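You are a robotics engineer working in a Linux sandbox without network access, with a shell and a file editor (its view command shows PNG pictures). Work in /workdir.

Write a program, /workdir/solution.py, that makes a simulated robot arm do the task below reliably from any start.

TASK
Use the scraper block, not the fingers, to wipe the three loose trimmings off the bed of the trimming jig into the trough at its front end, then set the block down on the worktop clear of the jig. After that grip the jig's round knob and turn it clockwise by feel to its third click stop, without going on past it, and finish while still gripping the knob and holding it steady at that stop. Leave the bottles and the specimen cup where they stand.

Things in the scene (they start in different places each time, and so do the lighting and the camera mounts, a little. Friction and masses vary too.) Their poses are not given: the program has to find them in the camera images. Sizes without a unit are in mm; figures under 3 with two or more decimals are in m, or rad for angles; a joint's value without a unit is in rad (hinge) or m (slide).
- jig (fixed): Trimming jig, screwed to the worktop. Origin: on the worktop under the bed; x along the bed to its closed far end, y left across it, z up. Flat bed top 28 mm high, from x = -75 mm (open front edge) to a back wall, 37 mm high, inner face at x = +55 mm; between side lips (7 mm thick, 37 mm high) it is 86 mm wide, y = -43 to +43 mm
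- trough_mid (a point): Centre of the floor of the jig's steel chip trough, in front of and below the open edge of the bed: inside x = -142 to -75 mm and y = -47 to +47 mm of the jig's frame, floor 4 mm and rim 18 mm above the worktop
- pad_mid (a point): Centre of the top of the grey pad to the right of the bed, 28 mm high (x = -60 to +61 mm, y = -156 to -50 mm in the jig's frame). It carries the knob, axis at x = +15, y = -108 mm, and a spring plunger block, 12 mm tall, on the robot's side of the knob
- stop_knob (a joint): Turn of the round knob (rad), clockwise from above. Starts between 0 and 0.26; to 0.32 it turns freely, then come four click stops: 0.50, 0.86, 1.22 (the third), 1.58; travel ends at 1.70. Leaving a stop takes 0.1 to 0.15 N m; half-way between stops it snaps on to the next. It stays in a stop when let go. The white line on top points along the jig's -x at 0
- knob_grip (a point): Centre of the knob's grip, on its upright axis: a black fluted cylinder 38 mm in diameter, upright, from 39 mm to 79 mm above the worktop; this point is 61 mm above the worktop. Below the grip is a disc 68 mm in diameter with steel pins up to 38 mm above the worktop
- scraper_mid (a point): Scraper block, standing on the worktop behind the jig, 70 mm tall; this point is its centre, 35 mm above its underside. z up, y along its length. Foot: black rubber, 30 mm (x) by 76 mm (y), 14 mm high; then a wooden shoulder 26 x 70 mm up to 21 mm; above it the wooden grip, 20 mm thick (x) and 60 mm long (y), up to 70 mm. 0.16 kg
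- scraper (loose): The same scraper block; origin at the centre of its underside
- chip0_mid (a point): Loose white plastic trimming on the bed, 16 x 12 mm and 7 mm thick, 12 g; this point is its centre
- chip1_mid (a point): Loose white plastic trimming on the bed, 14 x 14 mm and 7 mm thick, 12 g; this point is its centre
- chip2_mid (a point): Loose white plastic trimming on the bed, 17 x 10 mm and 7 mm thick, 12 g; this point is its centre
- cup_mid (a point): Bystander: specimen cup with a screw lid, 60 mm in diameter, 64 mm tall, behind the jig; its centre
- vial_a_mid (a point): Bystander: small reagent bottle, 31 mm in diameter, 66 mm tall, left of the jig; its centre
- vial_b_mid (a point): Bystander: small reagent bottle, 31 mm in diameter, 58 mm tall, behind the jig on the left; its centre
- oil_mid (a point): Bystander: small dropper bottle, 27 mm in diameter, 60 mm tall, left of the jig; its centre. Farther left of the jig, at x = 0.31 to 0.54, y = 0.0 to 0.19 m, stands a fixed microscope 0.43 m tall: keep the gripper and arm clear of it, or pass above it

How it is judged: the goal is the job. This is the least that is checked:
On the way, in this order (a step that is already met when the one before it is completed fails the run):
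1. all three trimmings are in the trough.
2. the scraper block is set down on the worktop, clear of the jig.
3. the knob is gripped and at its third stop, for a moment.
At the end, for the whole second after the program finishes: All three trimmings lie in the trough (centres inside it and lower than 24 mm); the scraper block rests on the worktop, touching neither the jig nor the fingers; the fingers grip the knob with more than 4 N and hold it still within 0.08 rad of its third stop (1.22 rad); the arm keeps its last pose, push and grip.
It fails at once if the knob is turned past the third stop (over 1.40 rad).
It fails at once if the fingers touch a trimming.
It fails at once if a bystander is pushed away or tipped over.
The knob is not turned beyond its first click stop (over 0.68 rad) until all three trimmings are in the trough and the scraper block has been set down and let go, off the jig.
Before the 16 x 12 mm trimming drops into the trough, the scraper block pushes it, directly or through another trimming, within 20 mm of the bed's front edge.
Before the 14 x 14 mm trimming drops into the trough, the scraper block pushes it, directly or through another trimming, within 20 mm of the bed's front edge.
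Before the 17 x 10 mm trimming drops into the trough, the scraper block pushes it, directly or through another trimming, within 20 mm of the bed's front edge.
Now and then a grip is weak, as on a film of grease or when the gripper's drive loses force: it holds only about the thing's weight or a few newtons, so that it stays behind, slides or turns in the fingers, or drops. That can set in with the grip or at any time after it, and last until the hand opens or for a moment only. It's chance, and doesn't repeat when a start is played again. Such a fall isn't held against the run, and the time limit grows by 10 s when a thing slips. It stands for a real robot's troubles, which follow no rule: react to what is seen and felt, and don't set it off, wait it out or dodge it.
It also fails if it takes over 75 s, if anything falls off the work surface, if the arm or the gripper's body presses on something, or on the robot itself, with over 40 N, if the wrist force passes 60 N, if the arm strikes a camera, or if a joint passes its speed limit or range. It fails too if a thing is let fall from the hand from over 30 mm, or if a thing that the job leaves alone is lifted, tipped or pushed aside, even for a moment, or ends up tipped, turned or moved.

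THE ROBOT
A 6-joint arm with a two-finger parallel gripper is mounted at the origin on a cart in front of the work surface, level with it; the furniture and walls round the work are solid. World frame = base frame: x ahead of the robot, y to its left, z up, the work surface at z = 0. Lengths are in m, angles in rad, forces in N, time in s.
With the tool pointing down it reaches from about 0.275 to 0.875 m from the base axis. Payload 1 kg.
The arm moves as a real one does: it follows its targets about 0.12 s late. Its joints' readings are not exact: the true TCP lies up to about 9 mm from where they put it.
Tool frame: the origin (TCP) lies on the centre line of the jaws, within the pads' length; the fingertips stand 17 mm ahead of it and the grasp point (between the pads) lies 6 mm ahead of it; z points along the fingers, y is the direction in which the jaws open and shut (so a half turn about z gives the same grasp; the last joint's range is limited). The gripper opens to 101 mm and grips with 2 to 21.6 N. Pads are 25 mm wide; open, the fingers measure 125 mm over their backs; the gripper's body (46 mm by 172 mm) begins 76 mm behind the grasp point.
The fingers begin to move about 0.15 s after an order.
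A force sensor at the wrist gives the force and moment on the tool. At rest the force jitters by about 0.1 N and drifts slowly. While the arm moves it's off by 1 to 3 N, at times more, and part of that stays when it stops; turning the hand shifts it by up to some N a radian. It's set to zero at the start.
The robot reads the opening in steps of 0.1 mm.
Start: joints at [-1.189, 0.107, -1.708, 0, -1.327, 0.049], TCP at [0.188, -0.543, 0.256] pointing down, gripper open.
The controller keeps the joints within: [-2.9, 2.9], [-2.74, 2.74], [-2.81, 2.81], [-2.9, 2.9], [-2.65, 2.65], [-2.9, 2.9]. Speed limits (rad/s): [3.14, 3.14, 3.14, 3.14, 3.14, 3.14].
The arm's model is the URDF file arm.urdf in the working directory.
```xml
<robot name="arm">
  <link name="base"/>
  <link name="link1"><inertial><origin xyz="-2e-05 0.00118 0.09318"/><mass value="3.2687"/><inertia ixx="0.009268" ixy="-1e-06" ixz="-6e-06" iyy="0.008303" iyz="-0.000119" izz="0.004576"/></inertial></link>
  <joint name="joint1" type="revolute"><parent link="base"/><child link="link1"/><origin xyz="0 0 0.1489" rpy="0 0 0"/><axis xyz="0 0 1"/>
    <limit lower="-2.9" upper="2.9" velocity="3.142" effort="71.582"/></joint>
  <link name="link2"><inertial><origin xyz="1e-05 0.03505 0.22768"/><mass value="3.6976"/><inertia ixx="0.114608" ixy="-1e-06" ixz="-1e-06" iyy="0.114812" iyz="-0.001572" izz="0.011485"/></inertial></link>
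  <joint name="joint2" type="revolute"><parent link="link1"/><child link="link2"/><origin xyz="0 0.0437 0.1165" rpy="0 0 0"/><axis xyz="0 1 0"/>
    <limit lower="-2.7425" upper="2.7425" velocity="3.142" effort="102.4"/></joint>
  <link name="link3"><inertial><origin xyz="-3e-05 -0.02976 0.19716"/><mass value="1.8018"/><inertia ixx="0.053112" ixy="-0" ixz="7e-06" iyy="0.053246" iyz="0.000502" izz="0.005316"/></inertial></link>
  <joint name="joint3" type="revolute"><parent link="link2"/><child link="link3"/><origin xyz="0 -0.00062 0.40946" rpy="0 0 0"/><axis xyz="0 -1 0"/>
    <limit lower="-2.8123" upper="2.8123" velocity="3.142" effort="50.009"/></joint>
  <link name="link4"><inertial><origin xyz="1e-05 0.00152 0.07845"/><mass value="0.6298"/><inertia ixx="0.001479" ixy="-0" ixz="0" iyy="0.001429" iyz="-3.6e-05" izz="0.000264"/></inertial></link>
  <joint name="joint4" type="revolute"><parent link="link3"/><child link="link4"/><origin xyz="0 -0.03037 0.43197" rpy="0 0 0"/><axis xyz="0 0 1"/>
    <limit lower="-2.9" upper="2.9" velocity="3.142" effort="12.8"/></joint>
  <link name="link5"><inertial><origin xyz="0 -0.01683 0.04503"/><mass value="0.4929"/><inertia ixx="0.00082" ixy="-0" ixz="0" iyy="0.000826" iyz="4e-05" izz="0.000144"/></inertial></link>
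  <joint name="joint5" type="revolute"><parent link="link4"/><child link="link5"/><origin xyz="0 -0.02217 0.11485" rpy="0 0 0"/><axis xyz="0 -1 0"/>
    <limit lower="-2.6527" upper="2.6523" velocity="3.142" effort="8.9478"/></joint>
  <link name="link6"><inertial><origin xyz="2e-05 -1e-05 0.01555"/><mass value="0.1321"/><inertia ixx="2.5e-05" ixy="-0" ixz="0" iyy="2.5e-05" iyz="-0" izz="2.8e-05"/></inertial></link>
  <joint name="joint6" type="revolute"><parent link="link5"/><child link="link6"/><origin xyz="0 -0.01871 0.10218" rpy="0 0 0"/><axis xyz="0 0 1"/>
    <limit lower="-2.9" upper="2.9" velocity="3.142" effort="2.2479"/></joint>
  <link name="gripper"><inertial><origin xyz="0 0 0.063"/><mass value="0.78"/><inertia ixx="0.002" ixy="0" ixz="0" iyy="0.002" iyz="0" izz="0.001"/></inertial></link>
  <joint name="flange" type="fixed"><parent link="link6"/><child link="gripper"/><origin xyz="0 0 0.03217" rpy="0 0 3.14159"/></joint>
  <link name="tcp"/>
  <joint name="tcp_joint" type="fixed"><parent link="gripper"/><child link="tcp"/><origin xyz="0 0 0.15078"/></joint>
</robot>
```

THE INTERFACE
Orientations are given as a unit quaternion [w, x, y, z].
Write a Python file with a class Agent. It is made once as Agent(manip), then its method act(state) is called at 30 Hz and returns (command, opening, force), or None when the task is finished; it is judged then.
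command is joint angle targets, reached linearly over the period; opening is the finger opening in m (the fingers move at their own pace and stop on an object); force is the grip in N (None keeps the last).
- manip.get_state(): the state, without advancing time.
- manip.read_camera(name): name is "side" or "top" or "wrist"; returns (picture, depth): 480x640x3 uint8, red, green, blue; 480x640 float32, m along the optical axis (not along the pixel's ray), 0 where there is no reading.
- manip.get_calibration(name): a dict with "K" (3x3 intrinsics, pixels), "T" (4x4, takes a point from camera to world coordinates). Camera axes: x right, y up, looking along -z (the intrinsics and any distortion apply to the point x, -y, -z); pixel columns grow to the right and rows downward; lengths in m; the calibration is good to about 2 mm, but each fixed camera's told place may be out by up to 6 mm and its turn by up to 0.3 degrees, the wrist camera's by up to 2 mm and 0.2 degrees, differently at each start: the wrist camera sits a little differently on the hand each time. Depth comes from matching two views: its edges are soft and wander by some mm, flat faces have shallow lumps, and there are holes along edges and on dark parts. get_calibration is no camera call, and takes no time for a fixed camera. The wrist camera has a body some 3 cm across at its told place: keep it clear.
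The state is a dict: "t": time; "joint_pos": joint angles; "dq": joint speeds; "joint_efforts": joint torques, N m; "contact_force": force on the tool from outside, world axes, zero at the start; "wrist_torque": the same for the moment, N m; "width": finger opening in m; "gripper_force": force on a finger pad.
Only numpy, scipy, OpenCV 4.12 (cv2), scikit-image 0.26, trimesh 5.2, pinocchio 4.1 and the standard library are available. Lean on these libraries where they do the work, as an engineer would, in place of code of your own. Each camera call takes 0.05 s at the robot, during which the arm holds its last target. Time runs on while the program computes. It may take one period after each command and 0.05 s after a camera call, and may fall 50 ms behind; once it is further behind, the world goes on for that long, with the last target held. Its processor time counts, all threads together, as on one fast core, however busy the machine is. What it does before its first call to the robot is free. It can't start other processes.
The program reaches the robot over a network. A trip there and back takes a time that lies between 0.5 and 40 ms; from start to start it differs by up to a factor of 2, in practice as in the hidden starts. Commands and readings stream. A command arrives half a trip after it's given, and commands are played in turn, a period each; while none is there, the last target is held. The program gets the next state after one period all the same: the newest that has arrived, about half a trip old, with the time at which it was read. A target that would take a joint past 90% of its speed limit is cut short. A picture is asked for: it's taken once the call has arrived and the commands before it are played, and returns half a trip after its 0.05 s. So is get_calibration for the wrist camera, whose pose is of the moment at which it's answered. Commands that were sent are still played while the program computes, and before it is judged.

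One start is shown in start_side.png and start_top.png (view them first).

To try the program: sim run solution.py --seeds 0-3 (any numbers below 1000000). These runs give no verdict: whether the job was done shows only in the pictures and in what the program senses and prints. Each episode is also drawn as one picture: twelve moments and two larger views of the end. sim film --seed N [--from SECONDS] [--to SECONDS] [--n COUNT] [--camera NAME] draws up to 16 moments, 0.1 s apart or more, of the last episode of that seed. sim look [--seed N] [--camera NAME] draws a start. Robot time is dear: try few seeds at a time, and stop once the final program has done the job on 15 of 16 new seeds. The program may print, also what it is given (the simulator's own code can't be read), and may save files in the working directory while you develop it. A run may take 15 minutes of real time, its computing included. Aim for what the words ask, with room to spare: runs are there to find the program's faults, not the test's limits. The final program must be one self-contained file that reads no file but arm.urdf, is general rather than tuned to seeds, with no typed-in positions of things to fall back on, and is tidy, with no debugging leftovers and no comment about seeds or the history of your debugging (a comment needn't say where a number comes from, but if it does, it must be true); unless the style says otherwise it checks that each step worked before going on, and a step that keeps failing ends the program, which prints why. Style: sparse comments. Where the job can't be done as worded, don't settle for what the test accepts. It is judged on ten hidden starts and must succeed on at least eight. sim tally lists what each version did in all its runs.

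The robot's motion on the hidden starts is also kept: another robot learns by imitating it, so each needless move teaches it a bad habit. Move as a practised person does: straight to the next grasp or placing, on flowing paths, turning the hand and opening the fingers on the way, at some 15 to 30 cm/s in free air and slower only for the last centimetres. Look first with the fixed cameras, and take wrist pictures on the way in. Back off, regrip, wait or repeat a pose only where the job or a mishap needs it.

View /workdir/start_side.png

View /workdir/start_top.png

```bash
cd /workdir; ls -la; cat arm.urdf | head -5; sim --help; sim run --help; sim look --help; sim film --help; nproc; python -V
```

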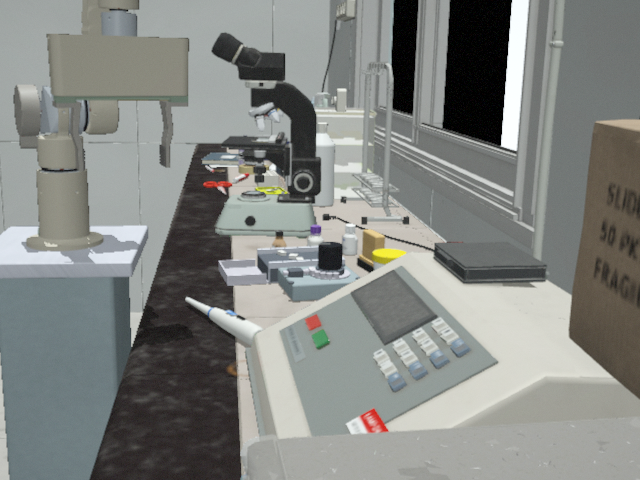

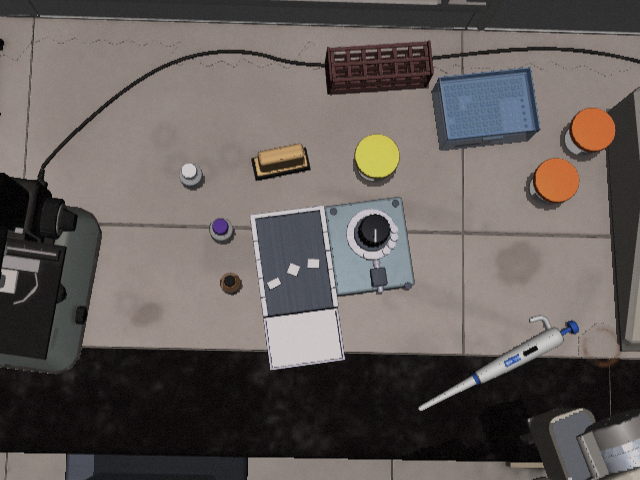

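```text
total 936
drwxr-xr-x  3 agent agent   4096 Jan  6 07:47 .
drwxr-xr-x 23 root  root    4096 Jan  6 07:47 ..
-rw-r--r--  1 agent agent   3043 Jan  1  1970 arm.urdf
drwxr-xr-x  2 agent agent   4096 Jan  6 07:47 pics
-rw-r--r--  1 agent agent 452207 Jan  1  1970 start_side.png
-rw-r--r--  1 agent agent 484249 Jan  1  1970 start_top.png
<robot name="arm">
  <link name="base"/>
  <link name="link1"><inertial><origin xyz="-2e-05 0.00118 0.09318"/><mass value="3.2687"/><inertia ixx="0.009268" ixy="-1e-06" ixz="-6e-06" iyy="0.008303" iyz="-0.000119" izz="0.004576"/></inertial></link>
  <joint name="joint1" type="revolute"><parent link="base"/><child link="link1"/><origin xyz="0 0 0.1489" rpy="0 0 0"/><axis xyz="0 0 1"/>
    <limit lower="-2.9" upper="2.9" velocity="3.142" effort="71.582"/></joint>
usage: sim [-h] {run,look,film,tally} ...

positional arguments:
  {run,look,film,tally}

options:
  -h, --help            show this help message and exit
usage: sim run [-h] [--seeds SEEDS] [--film] program

positional arguments:
  program

options:
  -h, --help     show this help message and exit
  --seeds SEEDS
  --film
usage: sim look [-h] [--seed SEED] [--camera CAMERA]

options:
  -h, --help       show this help message and exit
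  --seed SEED
  --camera CAMERA
usage: sim film [-h] [--seed SEED] [--from START] [--to STOP] [--n N]
                [--camera CAMERA]

options:
  -h, --help       show this help message and exit
  --seed SEED
  --from START
  --to STOP
  --n N
  --camera CAMERA
4
Python 3.13.15
```

```bash
cd /workdir; mkdir -p data; for s in 1 2 3 4 5 6; do sim look --seed $s --camera top; done; sim look --seed 1 --camera wrist; ls pics; sim tally
cat > probe.py <<'E'
import numpy as np, pickle, time, os
class Agent:
    def __init__(s, m):
        s.m=m
    def act(s, st):
        d={'st':st}
        for n in ('top','side','wrist'):
            d[n]=(s.m.read_camera(n), s.m.get_calibration(n))
            print(n, d[n][1], s.m.get_state()['t'])
        print(st)
        i=0
        while os.path.exists(f'data/p{i}.pkl'): i+=1
        pickle.dump(d,open(f'data/p{i}.pkl','wb'))
        return None
E
sim run probe.py --seeds 0-1
```

```text
picture: /workdir/pics/look_1.png
picture: /workdir/pics/look_2.png
picture: /workdir/pics/look_3.png
picture: /workdir/pics/look_4.png
picture: /workdir/pics/look_5.png
picture: /workdir/pics/look_6.png
picture: /workdir/pics/look_7.png
look_1.png
look_2.png
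look_3.png
look_4.png
look_5.png
look_6.png
look_7.png
no runs yet
seed 0: ran (1.52 s)
  peaks (forces smoothed over 0.04 s; joint_speed as a share of its limit): {'wrist_N': 0.35, 'joint_speed': 0.0}
  printed:
    top {'K': array([[1.01671819e+03, 0.00000000e+00, 3.02520734e+02],
           [0.00000000e+00, 1.01671819e+03, 2.29162430e+02],
           [0.00000000e+00, 0.00000000e+00, 1.00000000e+00]]), 'T': array([[ 0.00260893,  0.98629038, -0.1649984 ,  0.29444497],
           [-0.99999415,  0.00293841,  0.00175277, -0.2245177 ],
           [ 0.00221357,  0.16499286,  0.98629228,  1.36364019],
           [ 0.        ,  0.        ,  0.        ,  1.        ]])} 0.0583
    side {'K': array([[750.71241795,   0.        , 317.86858995],
           [  0.        , 750.71241795, 230.16789792],
           [  0.        ,   0.        ,   1.        ]]), 'T': array([[ 0.98643475,  0.05517148, -0.15460462,  0.29187393],
           [-0.16261212,  0.19964566, -0.96628097, -1.5176763 ],
           [-0.02244501,  0.97831371,  0.20590896,  0.34020393],
           [ 0.        ,  0.        ,  0.        ,  1.        ]])} 0.125
    wrist {'K': array([[512.75868877,   0.        , 325.98771224],
           [  0.        , 512.75868877, 235.99956715],
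           [  0.        ,   0.        ,   1.        ]]), 'T': array([[-0.94518969,  0.31584617,  0.08281086,  0.18632876],
           [-0.326516  , -0.91276819, -0.24544151, -0.60693587],
           [-0.00193464, -0.25902785,  0.96586791,  0.37847445],
           [ 0.        ,  0.        ,  0.        ,  1.        ]])} 0.2167
    {'t': 0.0, 'joint_pos': array([-1.18907578,  0.10649912, -1.72186498,  0.00259266, -1.32665128,
            0.04897994]), 'dq': array([ 0.00220427,  0.00290345, -0.00664547,  0.00105621, -0.00434225,
           -0.00027162]), 'joint_efforts': array([-4.94270599e-02, -1.70208413e+01,  1.35742632e+01, -5.94974769e-01,
           -8.64641473e-02,  1.04050758e-03]), 'contact_force': array([0., 0., 0.]), 'wrist_torque': array([-5.88790292e-05, -8.28446752e-04,  5.01136056e-04]), 'gripper_force': 0.0, 'width': 0.10069700000000001}
seed 1: ran (1.52 s)
  peaks (forces smoothed over 0.04 s; joint_speed as a share of its limit): {'wrist_N': 0.35, 'joint_speed': 0.0}
  printed:
    top {'K': array([[1.01671819e+03, 0.00000000e+00, 3.02520734e+02],
           [0.00000000e+00, 1.01671819e+03, 2.29162430e+02],
           [0.00000000e+00, 0.00000000e+00, 1.00000000e+00]]), 'T': array([[-0.01913224,  0.98986536, -0.14071437,  0.2942212 ],
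           [-0.99980909, -0.0183833 ,  0.00662047, -0.2352083 ],
           [ 0.00396658,  0.14081417,  0.9900281 ,  1.35915644],
           [ 0.        ,  0.        ,  0.        ,  1.        ]])} 0.0583
    side {'K': array([[750.71241795,   0.        , 317.86858995],
           [  0.        , 750.71241795, 230.16789792],
           [  0.        ,   0.        ,   1.        ]]), 'T': array([[ 0.98873868,  0.04604579, -0.14239248,  0.30945624],
           [-0.14926208,  0.23475365, -0.96052671, -1.5126847 ],
           [-0.01080106,  0.9709637 ,  0.23898291,  0.3634065 ],
           [ 0.        ,  0.        ,  0.        ,  1.        ]])} 0.1333
    wrist {'K': array([[512.75868877,   0.        , 325.98771224],
           [  0.        , 512.75868877, 235.99956715],
           [  0.        ,   0.        ,   1.        ]]), 'T': array([[-0.94518969,  0.31584617,  0.08281086,  0.18632759],
           [-0.326516  , -0.91276819, -0.24544151, -0.60693617],
           [-0.00193464, -0.25902785,  0.96586791,  0.37847595],
           [ 0.        ,  0.        ,  0.        ,  1.        ]])} 0.2167
    {'t': 0.0, 'joint_pos': array([-1.18906443,  0.10650952, -1.7218808 ,  0.00258137, -1.32664808,
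            0.04900995]), 'dq': array([ 0.00078593,  0.00390328, -0.00634296,  0.00182447, -0.00039545,
            0.001518  ]), 'joint_efforts': array([-4.86505108e-02, -1.70255371e+01,  1.35760356e+01, -5.94442965e-01,
           -8.25070261e-02,  2.94284036e-03]), 'contact_force': array([0., 0., 0.]), 'wrist_torque': array([0.00960217, 0.00640108, 0.0036182 ]), 'gripper_force': 0.0, 'width': 0.10069700000000001}
2 run
```

```bash
cd /workdir; python -c "
import cv2,numpy as np,pickle
im=[cv2.imread(f'pics/look_{i}.png') for i in range(1,7)]
print(im[0].shape)
cv2.imwrite('data/m.png',np.vstack([np.hstack(im[:3]),np.hstack(im[3:])]))
d=pickle.load(open('data/p0.pkl','rb'))
rows=[]
for n in ('top','side','wrist'):
    (p,z),c=d[n]
    K,T=c['K'],c['T']
    v,u=np.mgrid[:480,:640]
    P=np.stack([(u-K[0,2])/K[0,0]*z,-(v-K[1,2])/K[1,1]*z,-z],-1)@T[:3,:3].T+T[:3,3]
    h=cv2.applyColorMap(np.clip((P[...,2]+.01)/.1*255,0,255).astype('uint8'),cv2.COLORMAP_TURBO); h[z==0]=0
    rows.append(np.vstack([p[...,::-1],h]))
cv2.imwrite('data/d.png',np.hstack(rows))
"
```

View /workdir/data/m.png

View /workdir/data/d.png

```text
(480, 640, 3)
```

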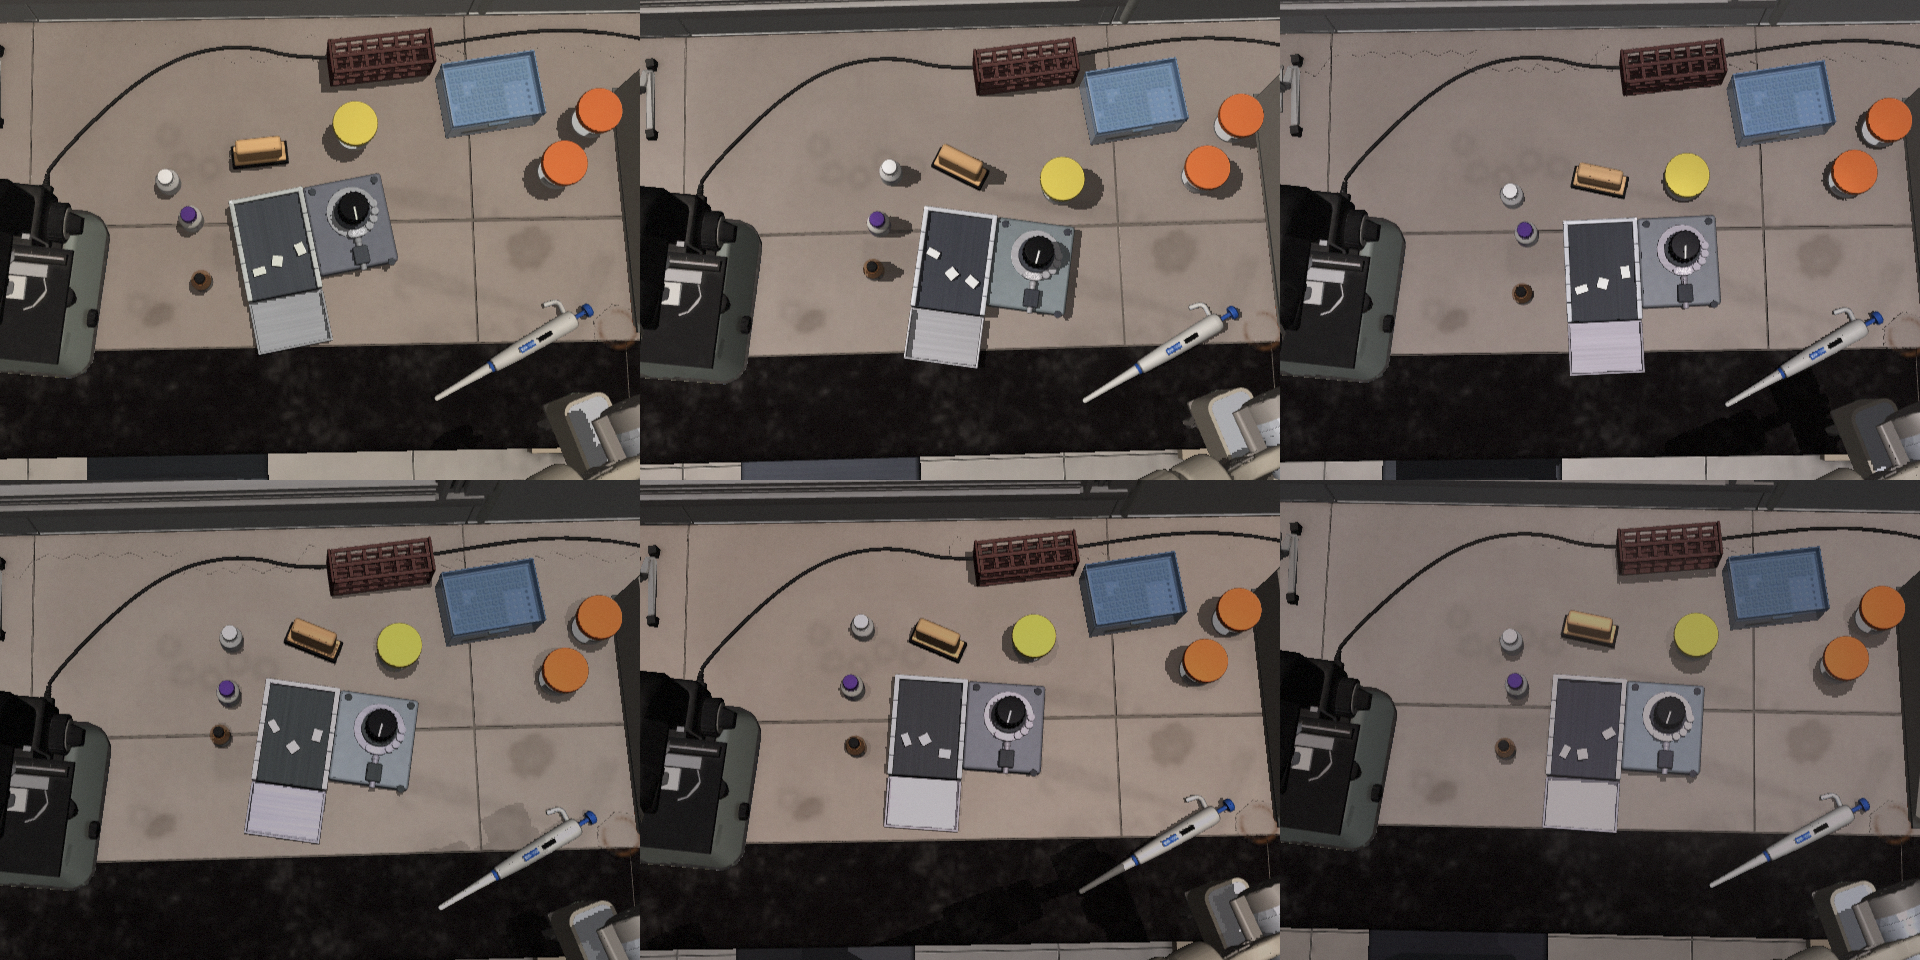

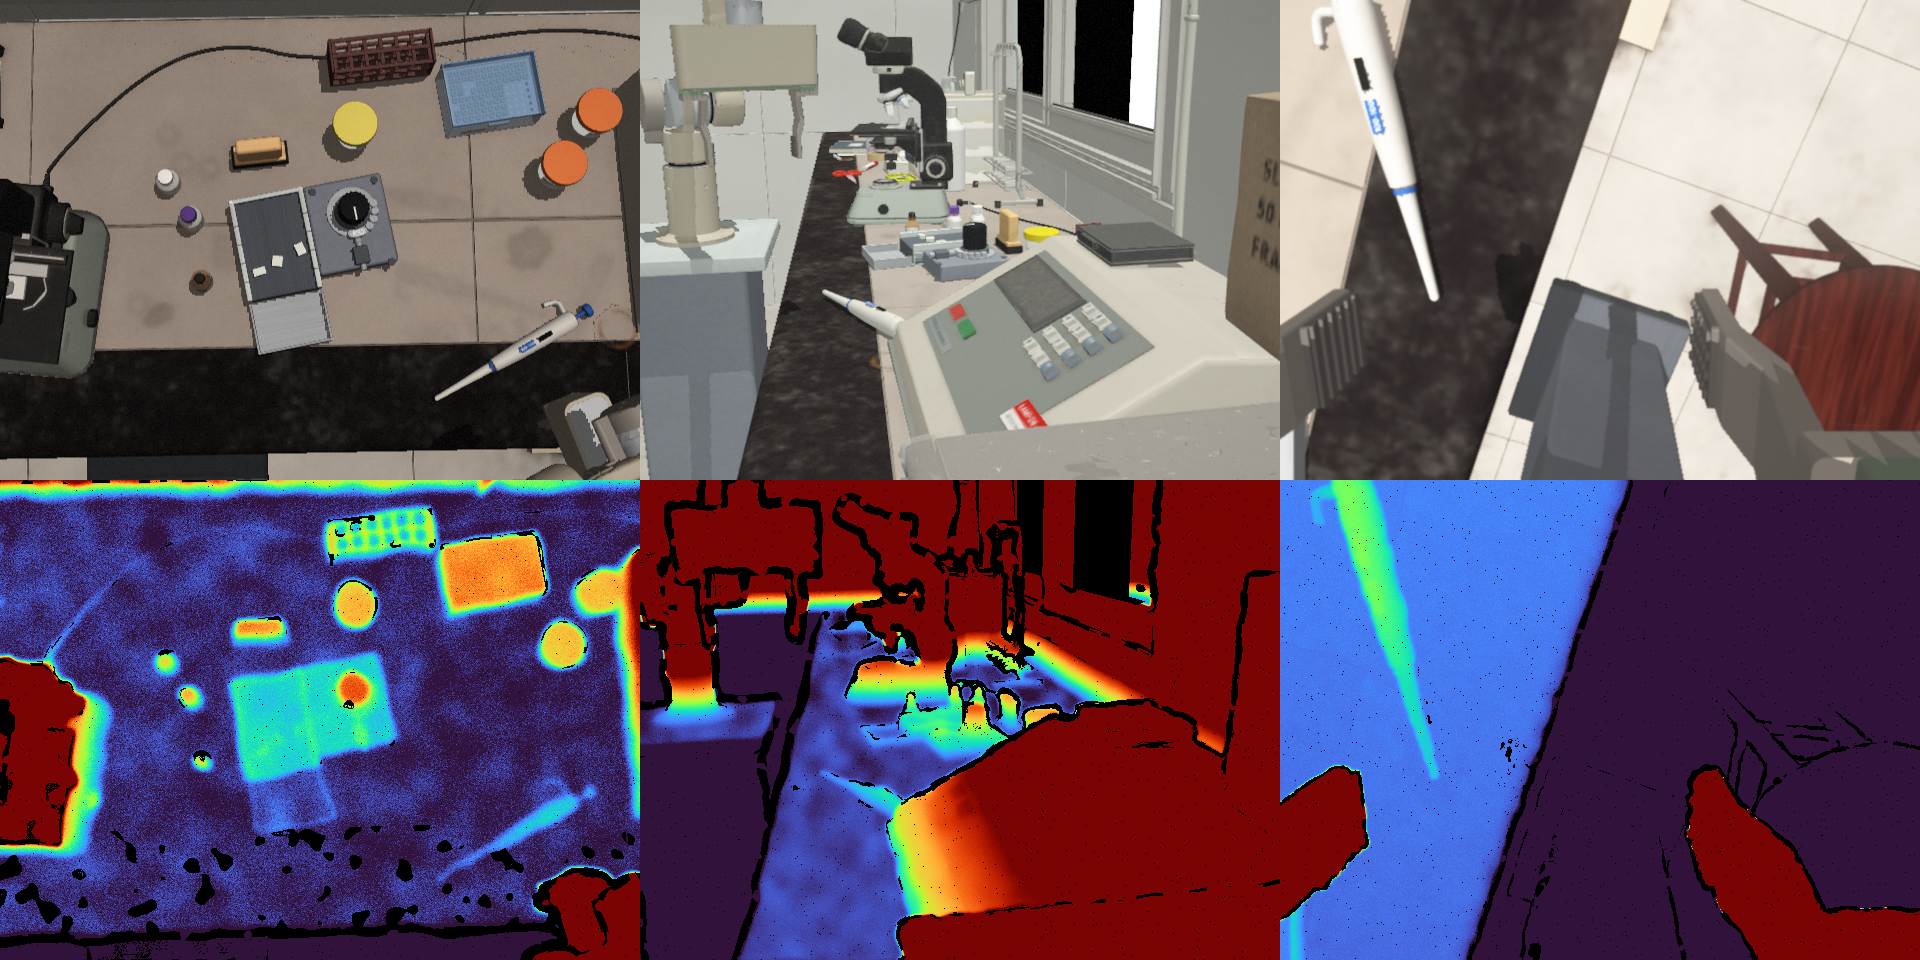

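```bash
cd /workdir; cat > t1.py <<'E'
import cv2,numpy as np,pickle,pinocchio as pin
np.set_printoptions(precision=4,suppress=True)
M=pin.buildModelFromUrdf('arm.urdf');D=M.createData();f=M.getFrameId('tcp')
def fk(q):
    pin.framesForwardKinematics(M,D,np.array(q));return D.oMf[f].homogeneous.copy()
print(fk([-1.189, 0.107, -1.708, 0, -1.327, 0.049]))
for i in (0,1):
    d=pickle.load(open(f'data/p{i}.pkl','rb'))
    F=fk(d['st']['joint_pos']);print(F);print(np.linalg.inv(F)@d['wrist'][1]['T'])
    print(pin.computeGeneralizedGravity(M,D,d['st']['joint_pos']))
    for n in ('top','wrist'):
        (p,z),c=d[n]
        K,T=c['K'],c['T']
        v,u=np.mgrid[:480,:640]
        P=np.stack([(u-K[0,2])/K[0,0]*z,-(v-K[1,2])/K[1,1]*z,-z],-1)@T[:3,:3].T+T[:3,3]
        m=(z>0)&(abs(P[...,2])<.015)
        Q=P[m]
        for k in range(4):
            A=np.c_[Q[:,:2]-Q[:,:2].mean(0),np.ones(len(Q))];w=np.linalg.lstsq(A,Q[:,2],rcond=None)[0];r=Q[:,2]-A@w;Q=Q[abs(r)<2.5*r.std()]
        print(n,w,r.std())
        if n=='top':
            for a in [(260,150),(280,245),(355,210),(355,125),(440,398),(585,310),(639,200),(639,330),(100,230),(380,60),(490,100)]: print(a,P[a[1],a[0]])
            cv2.imwrite(f'data/z{i}.png',cv2.resize(p[90:380,140:440,::-1],None,fx=3,fy=3,interpolation=cv2.INTER_CUBIC))
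(p,z),c=d['side'];K,T=c['K'],c['T']
P=np.stack([(u-K[0,2])/K[0,0]*z,-(v-K[1,2])/K[1,1]*z,-z],-1)@T[:3,:3].T+T[:3,3]
for a in [(400,270),(300,330),(480,250),(500,330)]: print(a,P[a[1],a[0]])
cv2.imwrite('data/m.png',np.hstack([cv2.imread(f'data/z{i}.png') for i in (0,1)]))
E
python t1.py
```

View /workdir/data/m.png

```text
[[ 0.3267 -0.9451 -0.0002  0.1878]
 [-0.9451 -0.3267  0.0004 -0.5434]
 [-0.0004  0.     -1.      0.2552]
 [ 0.      0.      0.      1.    ]]
[[ 0.326  -0.9454 -0.0027  0.1863]
 [-0.9453 -0.326   0.0134 -0.5378]
 [-0.0136 -0.0018 -0.9999  0.248 ]
 [ 0.      0.      0.      1.    ]]
[[ 0.0005  0.9693  0.2459  0.0636]
 [ 1.     -0.0006 -0.      0.0223]
 [ 0.0001  0.2459 -0.9693 -0.1314]
 [ 0.      0.      0.      1.    ]]
[ -0.     -16.1987  13.6821  -0.5224  -0.0253   0.    ]
top [ 0.0003  0.0031 -0.0067] 0.0034030527919430616
(260, 150) [ 0.5841 -0.1904  0.0607]
(280, 245) [ 0.464  -0.2139  0.019 ]
(355, 210) [ 0.5008 -0.3116  0.0716]
(355, 125) [ 0.6155 -0.3153  0.0594]
(440, 398) [ 0.2591 -0.4208  0.0042]
(585, 310) [ 0.3711 -0.6187  0.0036]
(639, 200) [ 0.5075 -0.6781  0.069 ]
(639, 330) [ 0.3424 -0.6817  0.0256]
(100, 230) [0.487  0.023  0.0302]
(380, 60) [ 0.7117 -0.3532  0.0318]
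(490, 100) [ 0.6457 -0.4936  0.0608]
wrist [ 0.0033 -0.0097  0.0047] 0.0008042618452285015
[[ 0.326  -0.9454 -0.0027  0.1863]
 [-0.9453 -0.326   0.0134 -0.5378]
 [-0.0135 -0.0018 -0.9999  0.248 ]
 [ 0.      0.      0.      1.    ]]
[[ 0.0005  0.9693  0.2459  0.0636]
 [ 1.     -0.0005 -0.0001  0.0223]
 [ 0.0001  0.2459 -0.9693 -0.1313]
 [ 0.      0.      0.      1.    ]]
[ -0.     -16.1986  13.6822  -0.5224  -0.0253   0.    ]
top [ 0.0002 -0.      0.0083] 0.003118812843818759
(260, 150) [ 0.6176 -0.1706  0.062 ]
(280, 245) [ 0.4994 -0.1966  0.0085]
(355, 210) [ 0.5452 -0.2973  0.0221]
(355, 125) [ 0.6667 -0.2987  0.0082]
(440, 398) [ 0.2965 -0.4087  0.0059]
(585, 310) [ 0.4131 -0.6047  0.0066]
(639, 200) [ 0.5605 -0.6802  0.0198]
(639, 330) [ 0.3865 -0.675   0.0083]
(100, 230) [ 0.2944 -0.2245  1.3636]
(380, 60) [ 0.2944 -0.2245  1.3636]
(490, 100) [ 0.6819 -0.472   0.078 ]
wrist [ 0.0056 -0.0093  0.0045] 0.0008007226681780481
(400, 270) [ 0.5012 -0.7613  0.1303]
(300, 330) [ 0.3911 -0.7615  0.0714]
(480, 250) [ 0.5687 -0.8178  0.1614]
(500, 330) [ 0.5242 -0.9767  0.135 ]
```

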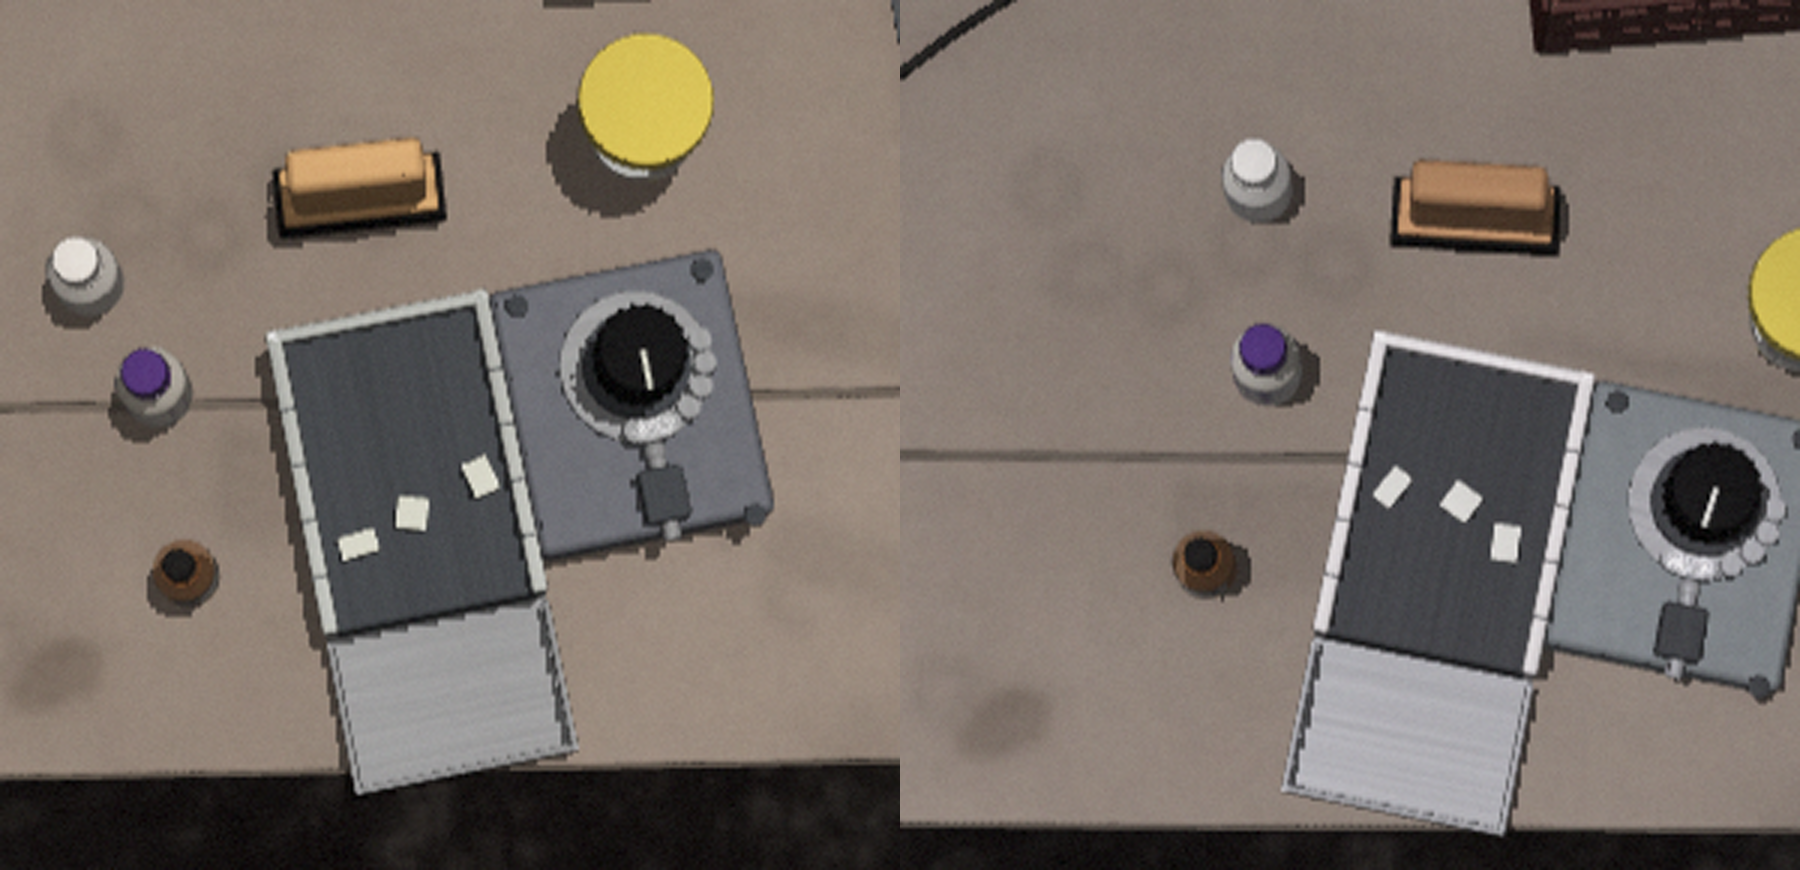

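```bash
cd /workdir; cat > core0.py <<'E'
import cv2, numpy as np, pinocchio as pin, pickle, os, time
from scipy.spatial.transform import Rotation
cv2.setNumThreads(1)
DT=1/30
def pose(x,y,z,yaw):
    T=np.eye(4);c,s=np.cos(yaw),np.sin(yaw);T[:2,:2]=[[c,-s],[s,c]];T[:3,3]=x,y,z;return T
DOWN=np.array([[0,-1,0,0],[-1,0,0,0],[0,0,-1,0],[0,0,0,1.]])
class Arm:
    def __init__(s):
        s.M=pin.buildModelFromUrdf('arm.urdf');s.D=s.M.createData();s.f=s.M.getFrameId('tcp')
    def fk(s,q):
        pin.framesForwardKinematics(s.M,s.D,np.array(q));return s.D.oMf[s.f].homogeneous.copy()
    def ik(s,T,q):
        q=q.copy()
        for _ in range(8):
            F=s.fk(q);e=np.r_[T[:3,3]-F[:3,3],pin.log3(T[:3,:3]@F[:3,:3].T)]
            if abs(e).max()<1e-6:break
            q+=np.linalg.solve(pin.computeFrameJacobian(s.M,s.D,q,s.f,pin.LOCAL_WORLD_ALIGNED),e)
        return q
def cloud(z,K,T,st=1):
    v,u=np.mgrid[:480:st,:640:st];z=z[::st,::st]
    return np.stack([(u-K[0,2])/K[0,0]*z,-(v-K[1,2])/K[1,1]*z,-z],-1)@T[:3,:3].T+T[:3,3]
def coarse(p,z,c):
    P=cloud(z,c['K'],c['T']);ok=z>0
    z0=np.median(P[...,2][ok&(abs(P[...,2])<.02)]);P[...,2]-=z0
    r=.003;o=np.array([.2,-.55]);n=(200,200)
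    ij=np.floor((P[ok][:,:2]-o)/r).astype(int);k=((ij>=0)&(ij<n)).all(1);idx=ij[k,0]*n[1]+ij[k,1]
    H=(np.bincount(idx,P[ok][k,2],n[0]*n[1])/np.maximum(np.bincount(idx,None,n[0]*n[1]),1)).reshape(n).clip(0,.04).astype('f4')
    g=np.mgrid[-50:51,-60:61]*r;best=(9e9,)
    for a in np.radians(np.arange(-30,31,2)):
        x=np.cos(a)*g[0]+np.sin(a)*g[1];y=-np.sin(a)*g[0]+np.cos(a)*g[1]-.05
        t=np.zeros(x.shape,'f4');t[(x>-.075)&(x<.062)&(abs(y)<.05)]=.029;t[(x>-.06)&(x<.061)&(y<-.05)&(y>-.156)]=.029
        m=cv2.matchTemplate(H,t,cv2.TM_CCOEFF_NORMED);i=np.unravel_index(m.argmax(),m.shape)
        if -m[i]<best[0]:best=(-m[i],o+(np.array(i)+[50.5,60.5])*r+.05*np.array([-np.sin(a),np.cos(a)]),a)
    J=pose(*best[1],0,best[2])
    hsv=cv2.cvtColor(p,cv2.COLOR_RGB2HSV);L=(P-J[:3,3])@J[:3,:3]
    m=ok&(hsv[...,0]>8)&(hsv[...,0]<21)&(hsv[...,1]>75)&(P[...,2]>.05)&(L[...,0]>.07)&(L[...,0]<.25)&(abs(L[...,1])<.12)
    Q=P[m][:,:2];w,V=np.linalg.eigh(np.cov(Q.T));d=V[:,0]*np.sign(V[0,0])
    return J,pose(*Q.mean(0),0,np.arctan2(d[1],d[0])),best[0]
E
cat > /tmp/body.py <<'E'
class Agent:
    def __init__(s,m):
        s.m=m;s.arm=Arm();s.g=s.run();s.log=[];s.pics=[]
    def act(s,st):
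        s.st=st
        r=next(s.g,None)
        if r is None:
            pickle.dump((s.log,s.pics),open(f'data/fly_{int(s.J[0,3]*1e4)}.pkl','wb'));return None
        s.log.append((st,s.q.copy()));return r
    def snap(s,n,tag):
        t0=s.st['t'];im=s.m.read_camera(n);st=s.m.get_state()
        c=s.m.get_calibration(n) if n!='wrist' or tag.startswith('rest') else None
        s.pics.append((n,tag,im,c,t0,st,s.m.get_state(),len(s.log)));return im,c
    def go(s,p,T,snaps=()):
        p0=s.p.copy();n=int(T*30)
        for i in range(1,n+1):
            u=i/n;s.p=p0+(p-p0)*u**3*(10-15*u+6*u*u)
            s.q=s.arm.ik(pose(*s.p)@DOWN,s.q)
            if i in snaps:s.snap('wrist','move')
            yield s.q,s.w,None
    def run(s):
        (p,z),c=s.snap('top','start');J,S,sc=coarse(p,z,c);s.J=J;print(J,S,sc)
        s.q=s.st['joint_pos'].copy();s.w=.1
        for i in range(10):yield s.q,s.w,None
        F=s.arm.fk(s.q)@DOWN;s.p=np.r_[F[:3,3],np.arctan2(F[1,0],F[0,0])];s.w=.06
        ya=np.arctan2(S[1,0],S[0,0]);yj=np.arctan2(J[1,0],J[0,0])
        for p,T,sn in [(np.r_[(J@[.06,-.05,.17,1])[:3],ya],2.6,(50,60)),(np.r_[S[:2,3],.11,ya],1,(15,)),(np.r_[(J@[.03,0,.11,1])[:3],yj],1,(15,)),(np.r_[(J@[.015,-.108,.12,1])[:3],yj+.5],1,()),(np.r_[(J@[.015,-.108,.12,1])[:3],yj-.6],1.5,())]:
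            yield from s.go(p,T,sn);yield from s.go(p,.6);s.snap('wrist','rest')
E
cat core0.py /tmp/body.py > fly.py
python -c "
from core0 import *
for i in (0,1):
    (p,z),c=pickle.load(open(f'data/p{i}.pkl','rb'))['top'];t=time.time();print(coarse(p,z,c),time.time()-t)
" && sim run fly.py --seeds 2-3; ls data
```

```text
(array([[ 0.98480775, -0.17364818,  0.        ,  0.47181759],
       [ 0.17364818,  0.98480775,  0.        , -0.20525961],
       [ 0.        ,  0.        ,  1.        ,  0.        ],
       [ 0.        ,  0.        ,  0.        ,  1.        ]]), array([[ 0.95059323, -0.31043922,  0.        ,  0.58870903],
       [ 0.31043922,  0.95059323,  0.        , -0.18879735],
       [ 0.        ,  0.        ,  1.        ,  0.        ],
       [ 0.        ,  0.        ,  0.        ,  1.        ]]), np.float32(-0.7789238)) 0.10526537895202637
(array([[ 0.9781476 ,  0.20791169,  0.        ,  0.48489558],
       [-0.20791169,  0.9781476 ,  0.        , -0.25659262],
       [ 0.        ,  0.        ,  1.        ,  0.        ],
       [ 0.        ,  0.        ,  0.        ,  1.        ]]), array([[ 0.99517107, -0.09815572,  0.        ,  0.60974567],
       [ 0.09815572,  0.99517107,  0.        , -0.26482323],
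       [ 0.        ,  0.        ,  1.        ,  0.        ],
       [ 0.        ,  0.        ,  0.        ,  1.        ]]), np.float32(-0.7251443)) 0.09112787246704102
seed 2: ran (12.74 s, 0.12 s of it while the program computed)
  peaks (forces smoothed over 0.04 s; joint_speed as a share of its limit): {'wrist_N': 2.56, 'joint_speed': 0.43}
  printed:
    [[ 0.98480775  0.17364818  0.          0.46518241]
     [-0.17364818  0.98480775  0.         -0.25325961]
     [ 0.          0.          1.          0.        ]
     [ 0.          0.          0.          1.        ]] [[ 0.82568233  0.56413535  0.          0.58793052]
     [-0.56413535  0.82568233  0.         -0.26672123]
     [ 0.          0.          1.          0.        ]
     [ 0.          0.          0.          1.        ]] -0.7098594
seed 3: ran (12.61 s, 0.12 s of it while the program computed)
  peaks (forces smoothed over 0.04 s; joint_speed as a share of its limit): {'wrist_N': 2.39, 'joint_speed': 0.43}
  printed:
    [[ 0.99939083 -0.0348995   0.          0.44875503]
     [ 0.0348995   0.99939083  0.         -0.26453046]
     [ 0.          0.          1.          0.        ]
     [ 0.          0.          0.          1.        ]] [[ 0.98000833  0.19895646  0.          0.56449043]
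     [-0.19895646  0.98000833  0.         -0.26017343]
     [ 0.          0.          1.          0.        ]
     [ 0.          0.          0.          1.        ]] -0.72779465
seed 2 drawn, picture: /workdir/pics/film_4_2.png
seed 3 drawn, picture: /workdir/pics/film_4_3.png
2 run
d.png
fly_4487.pkl
fly_4651.pkl
m.png
p0.pkl
p1.pkl
z0.png
z1.png
```

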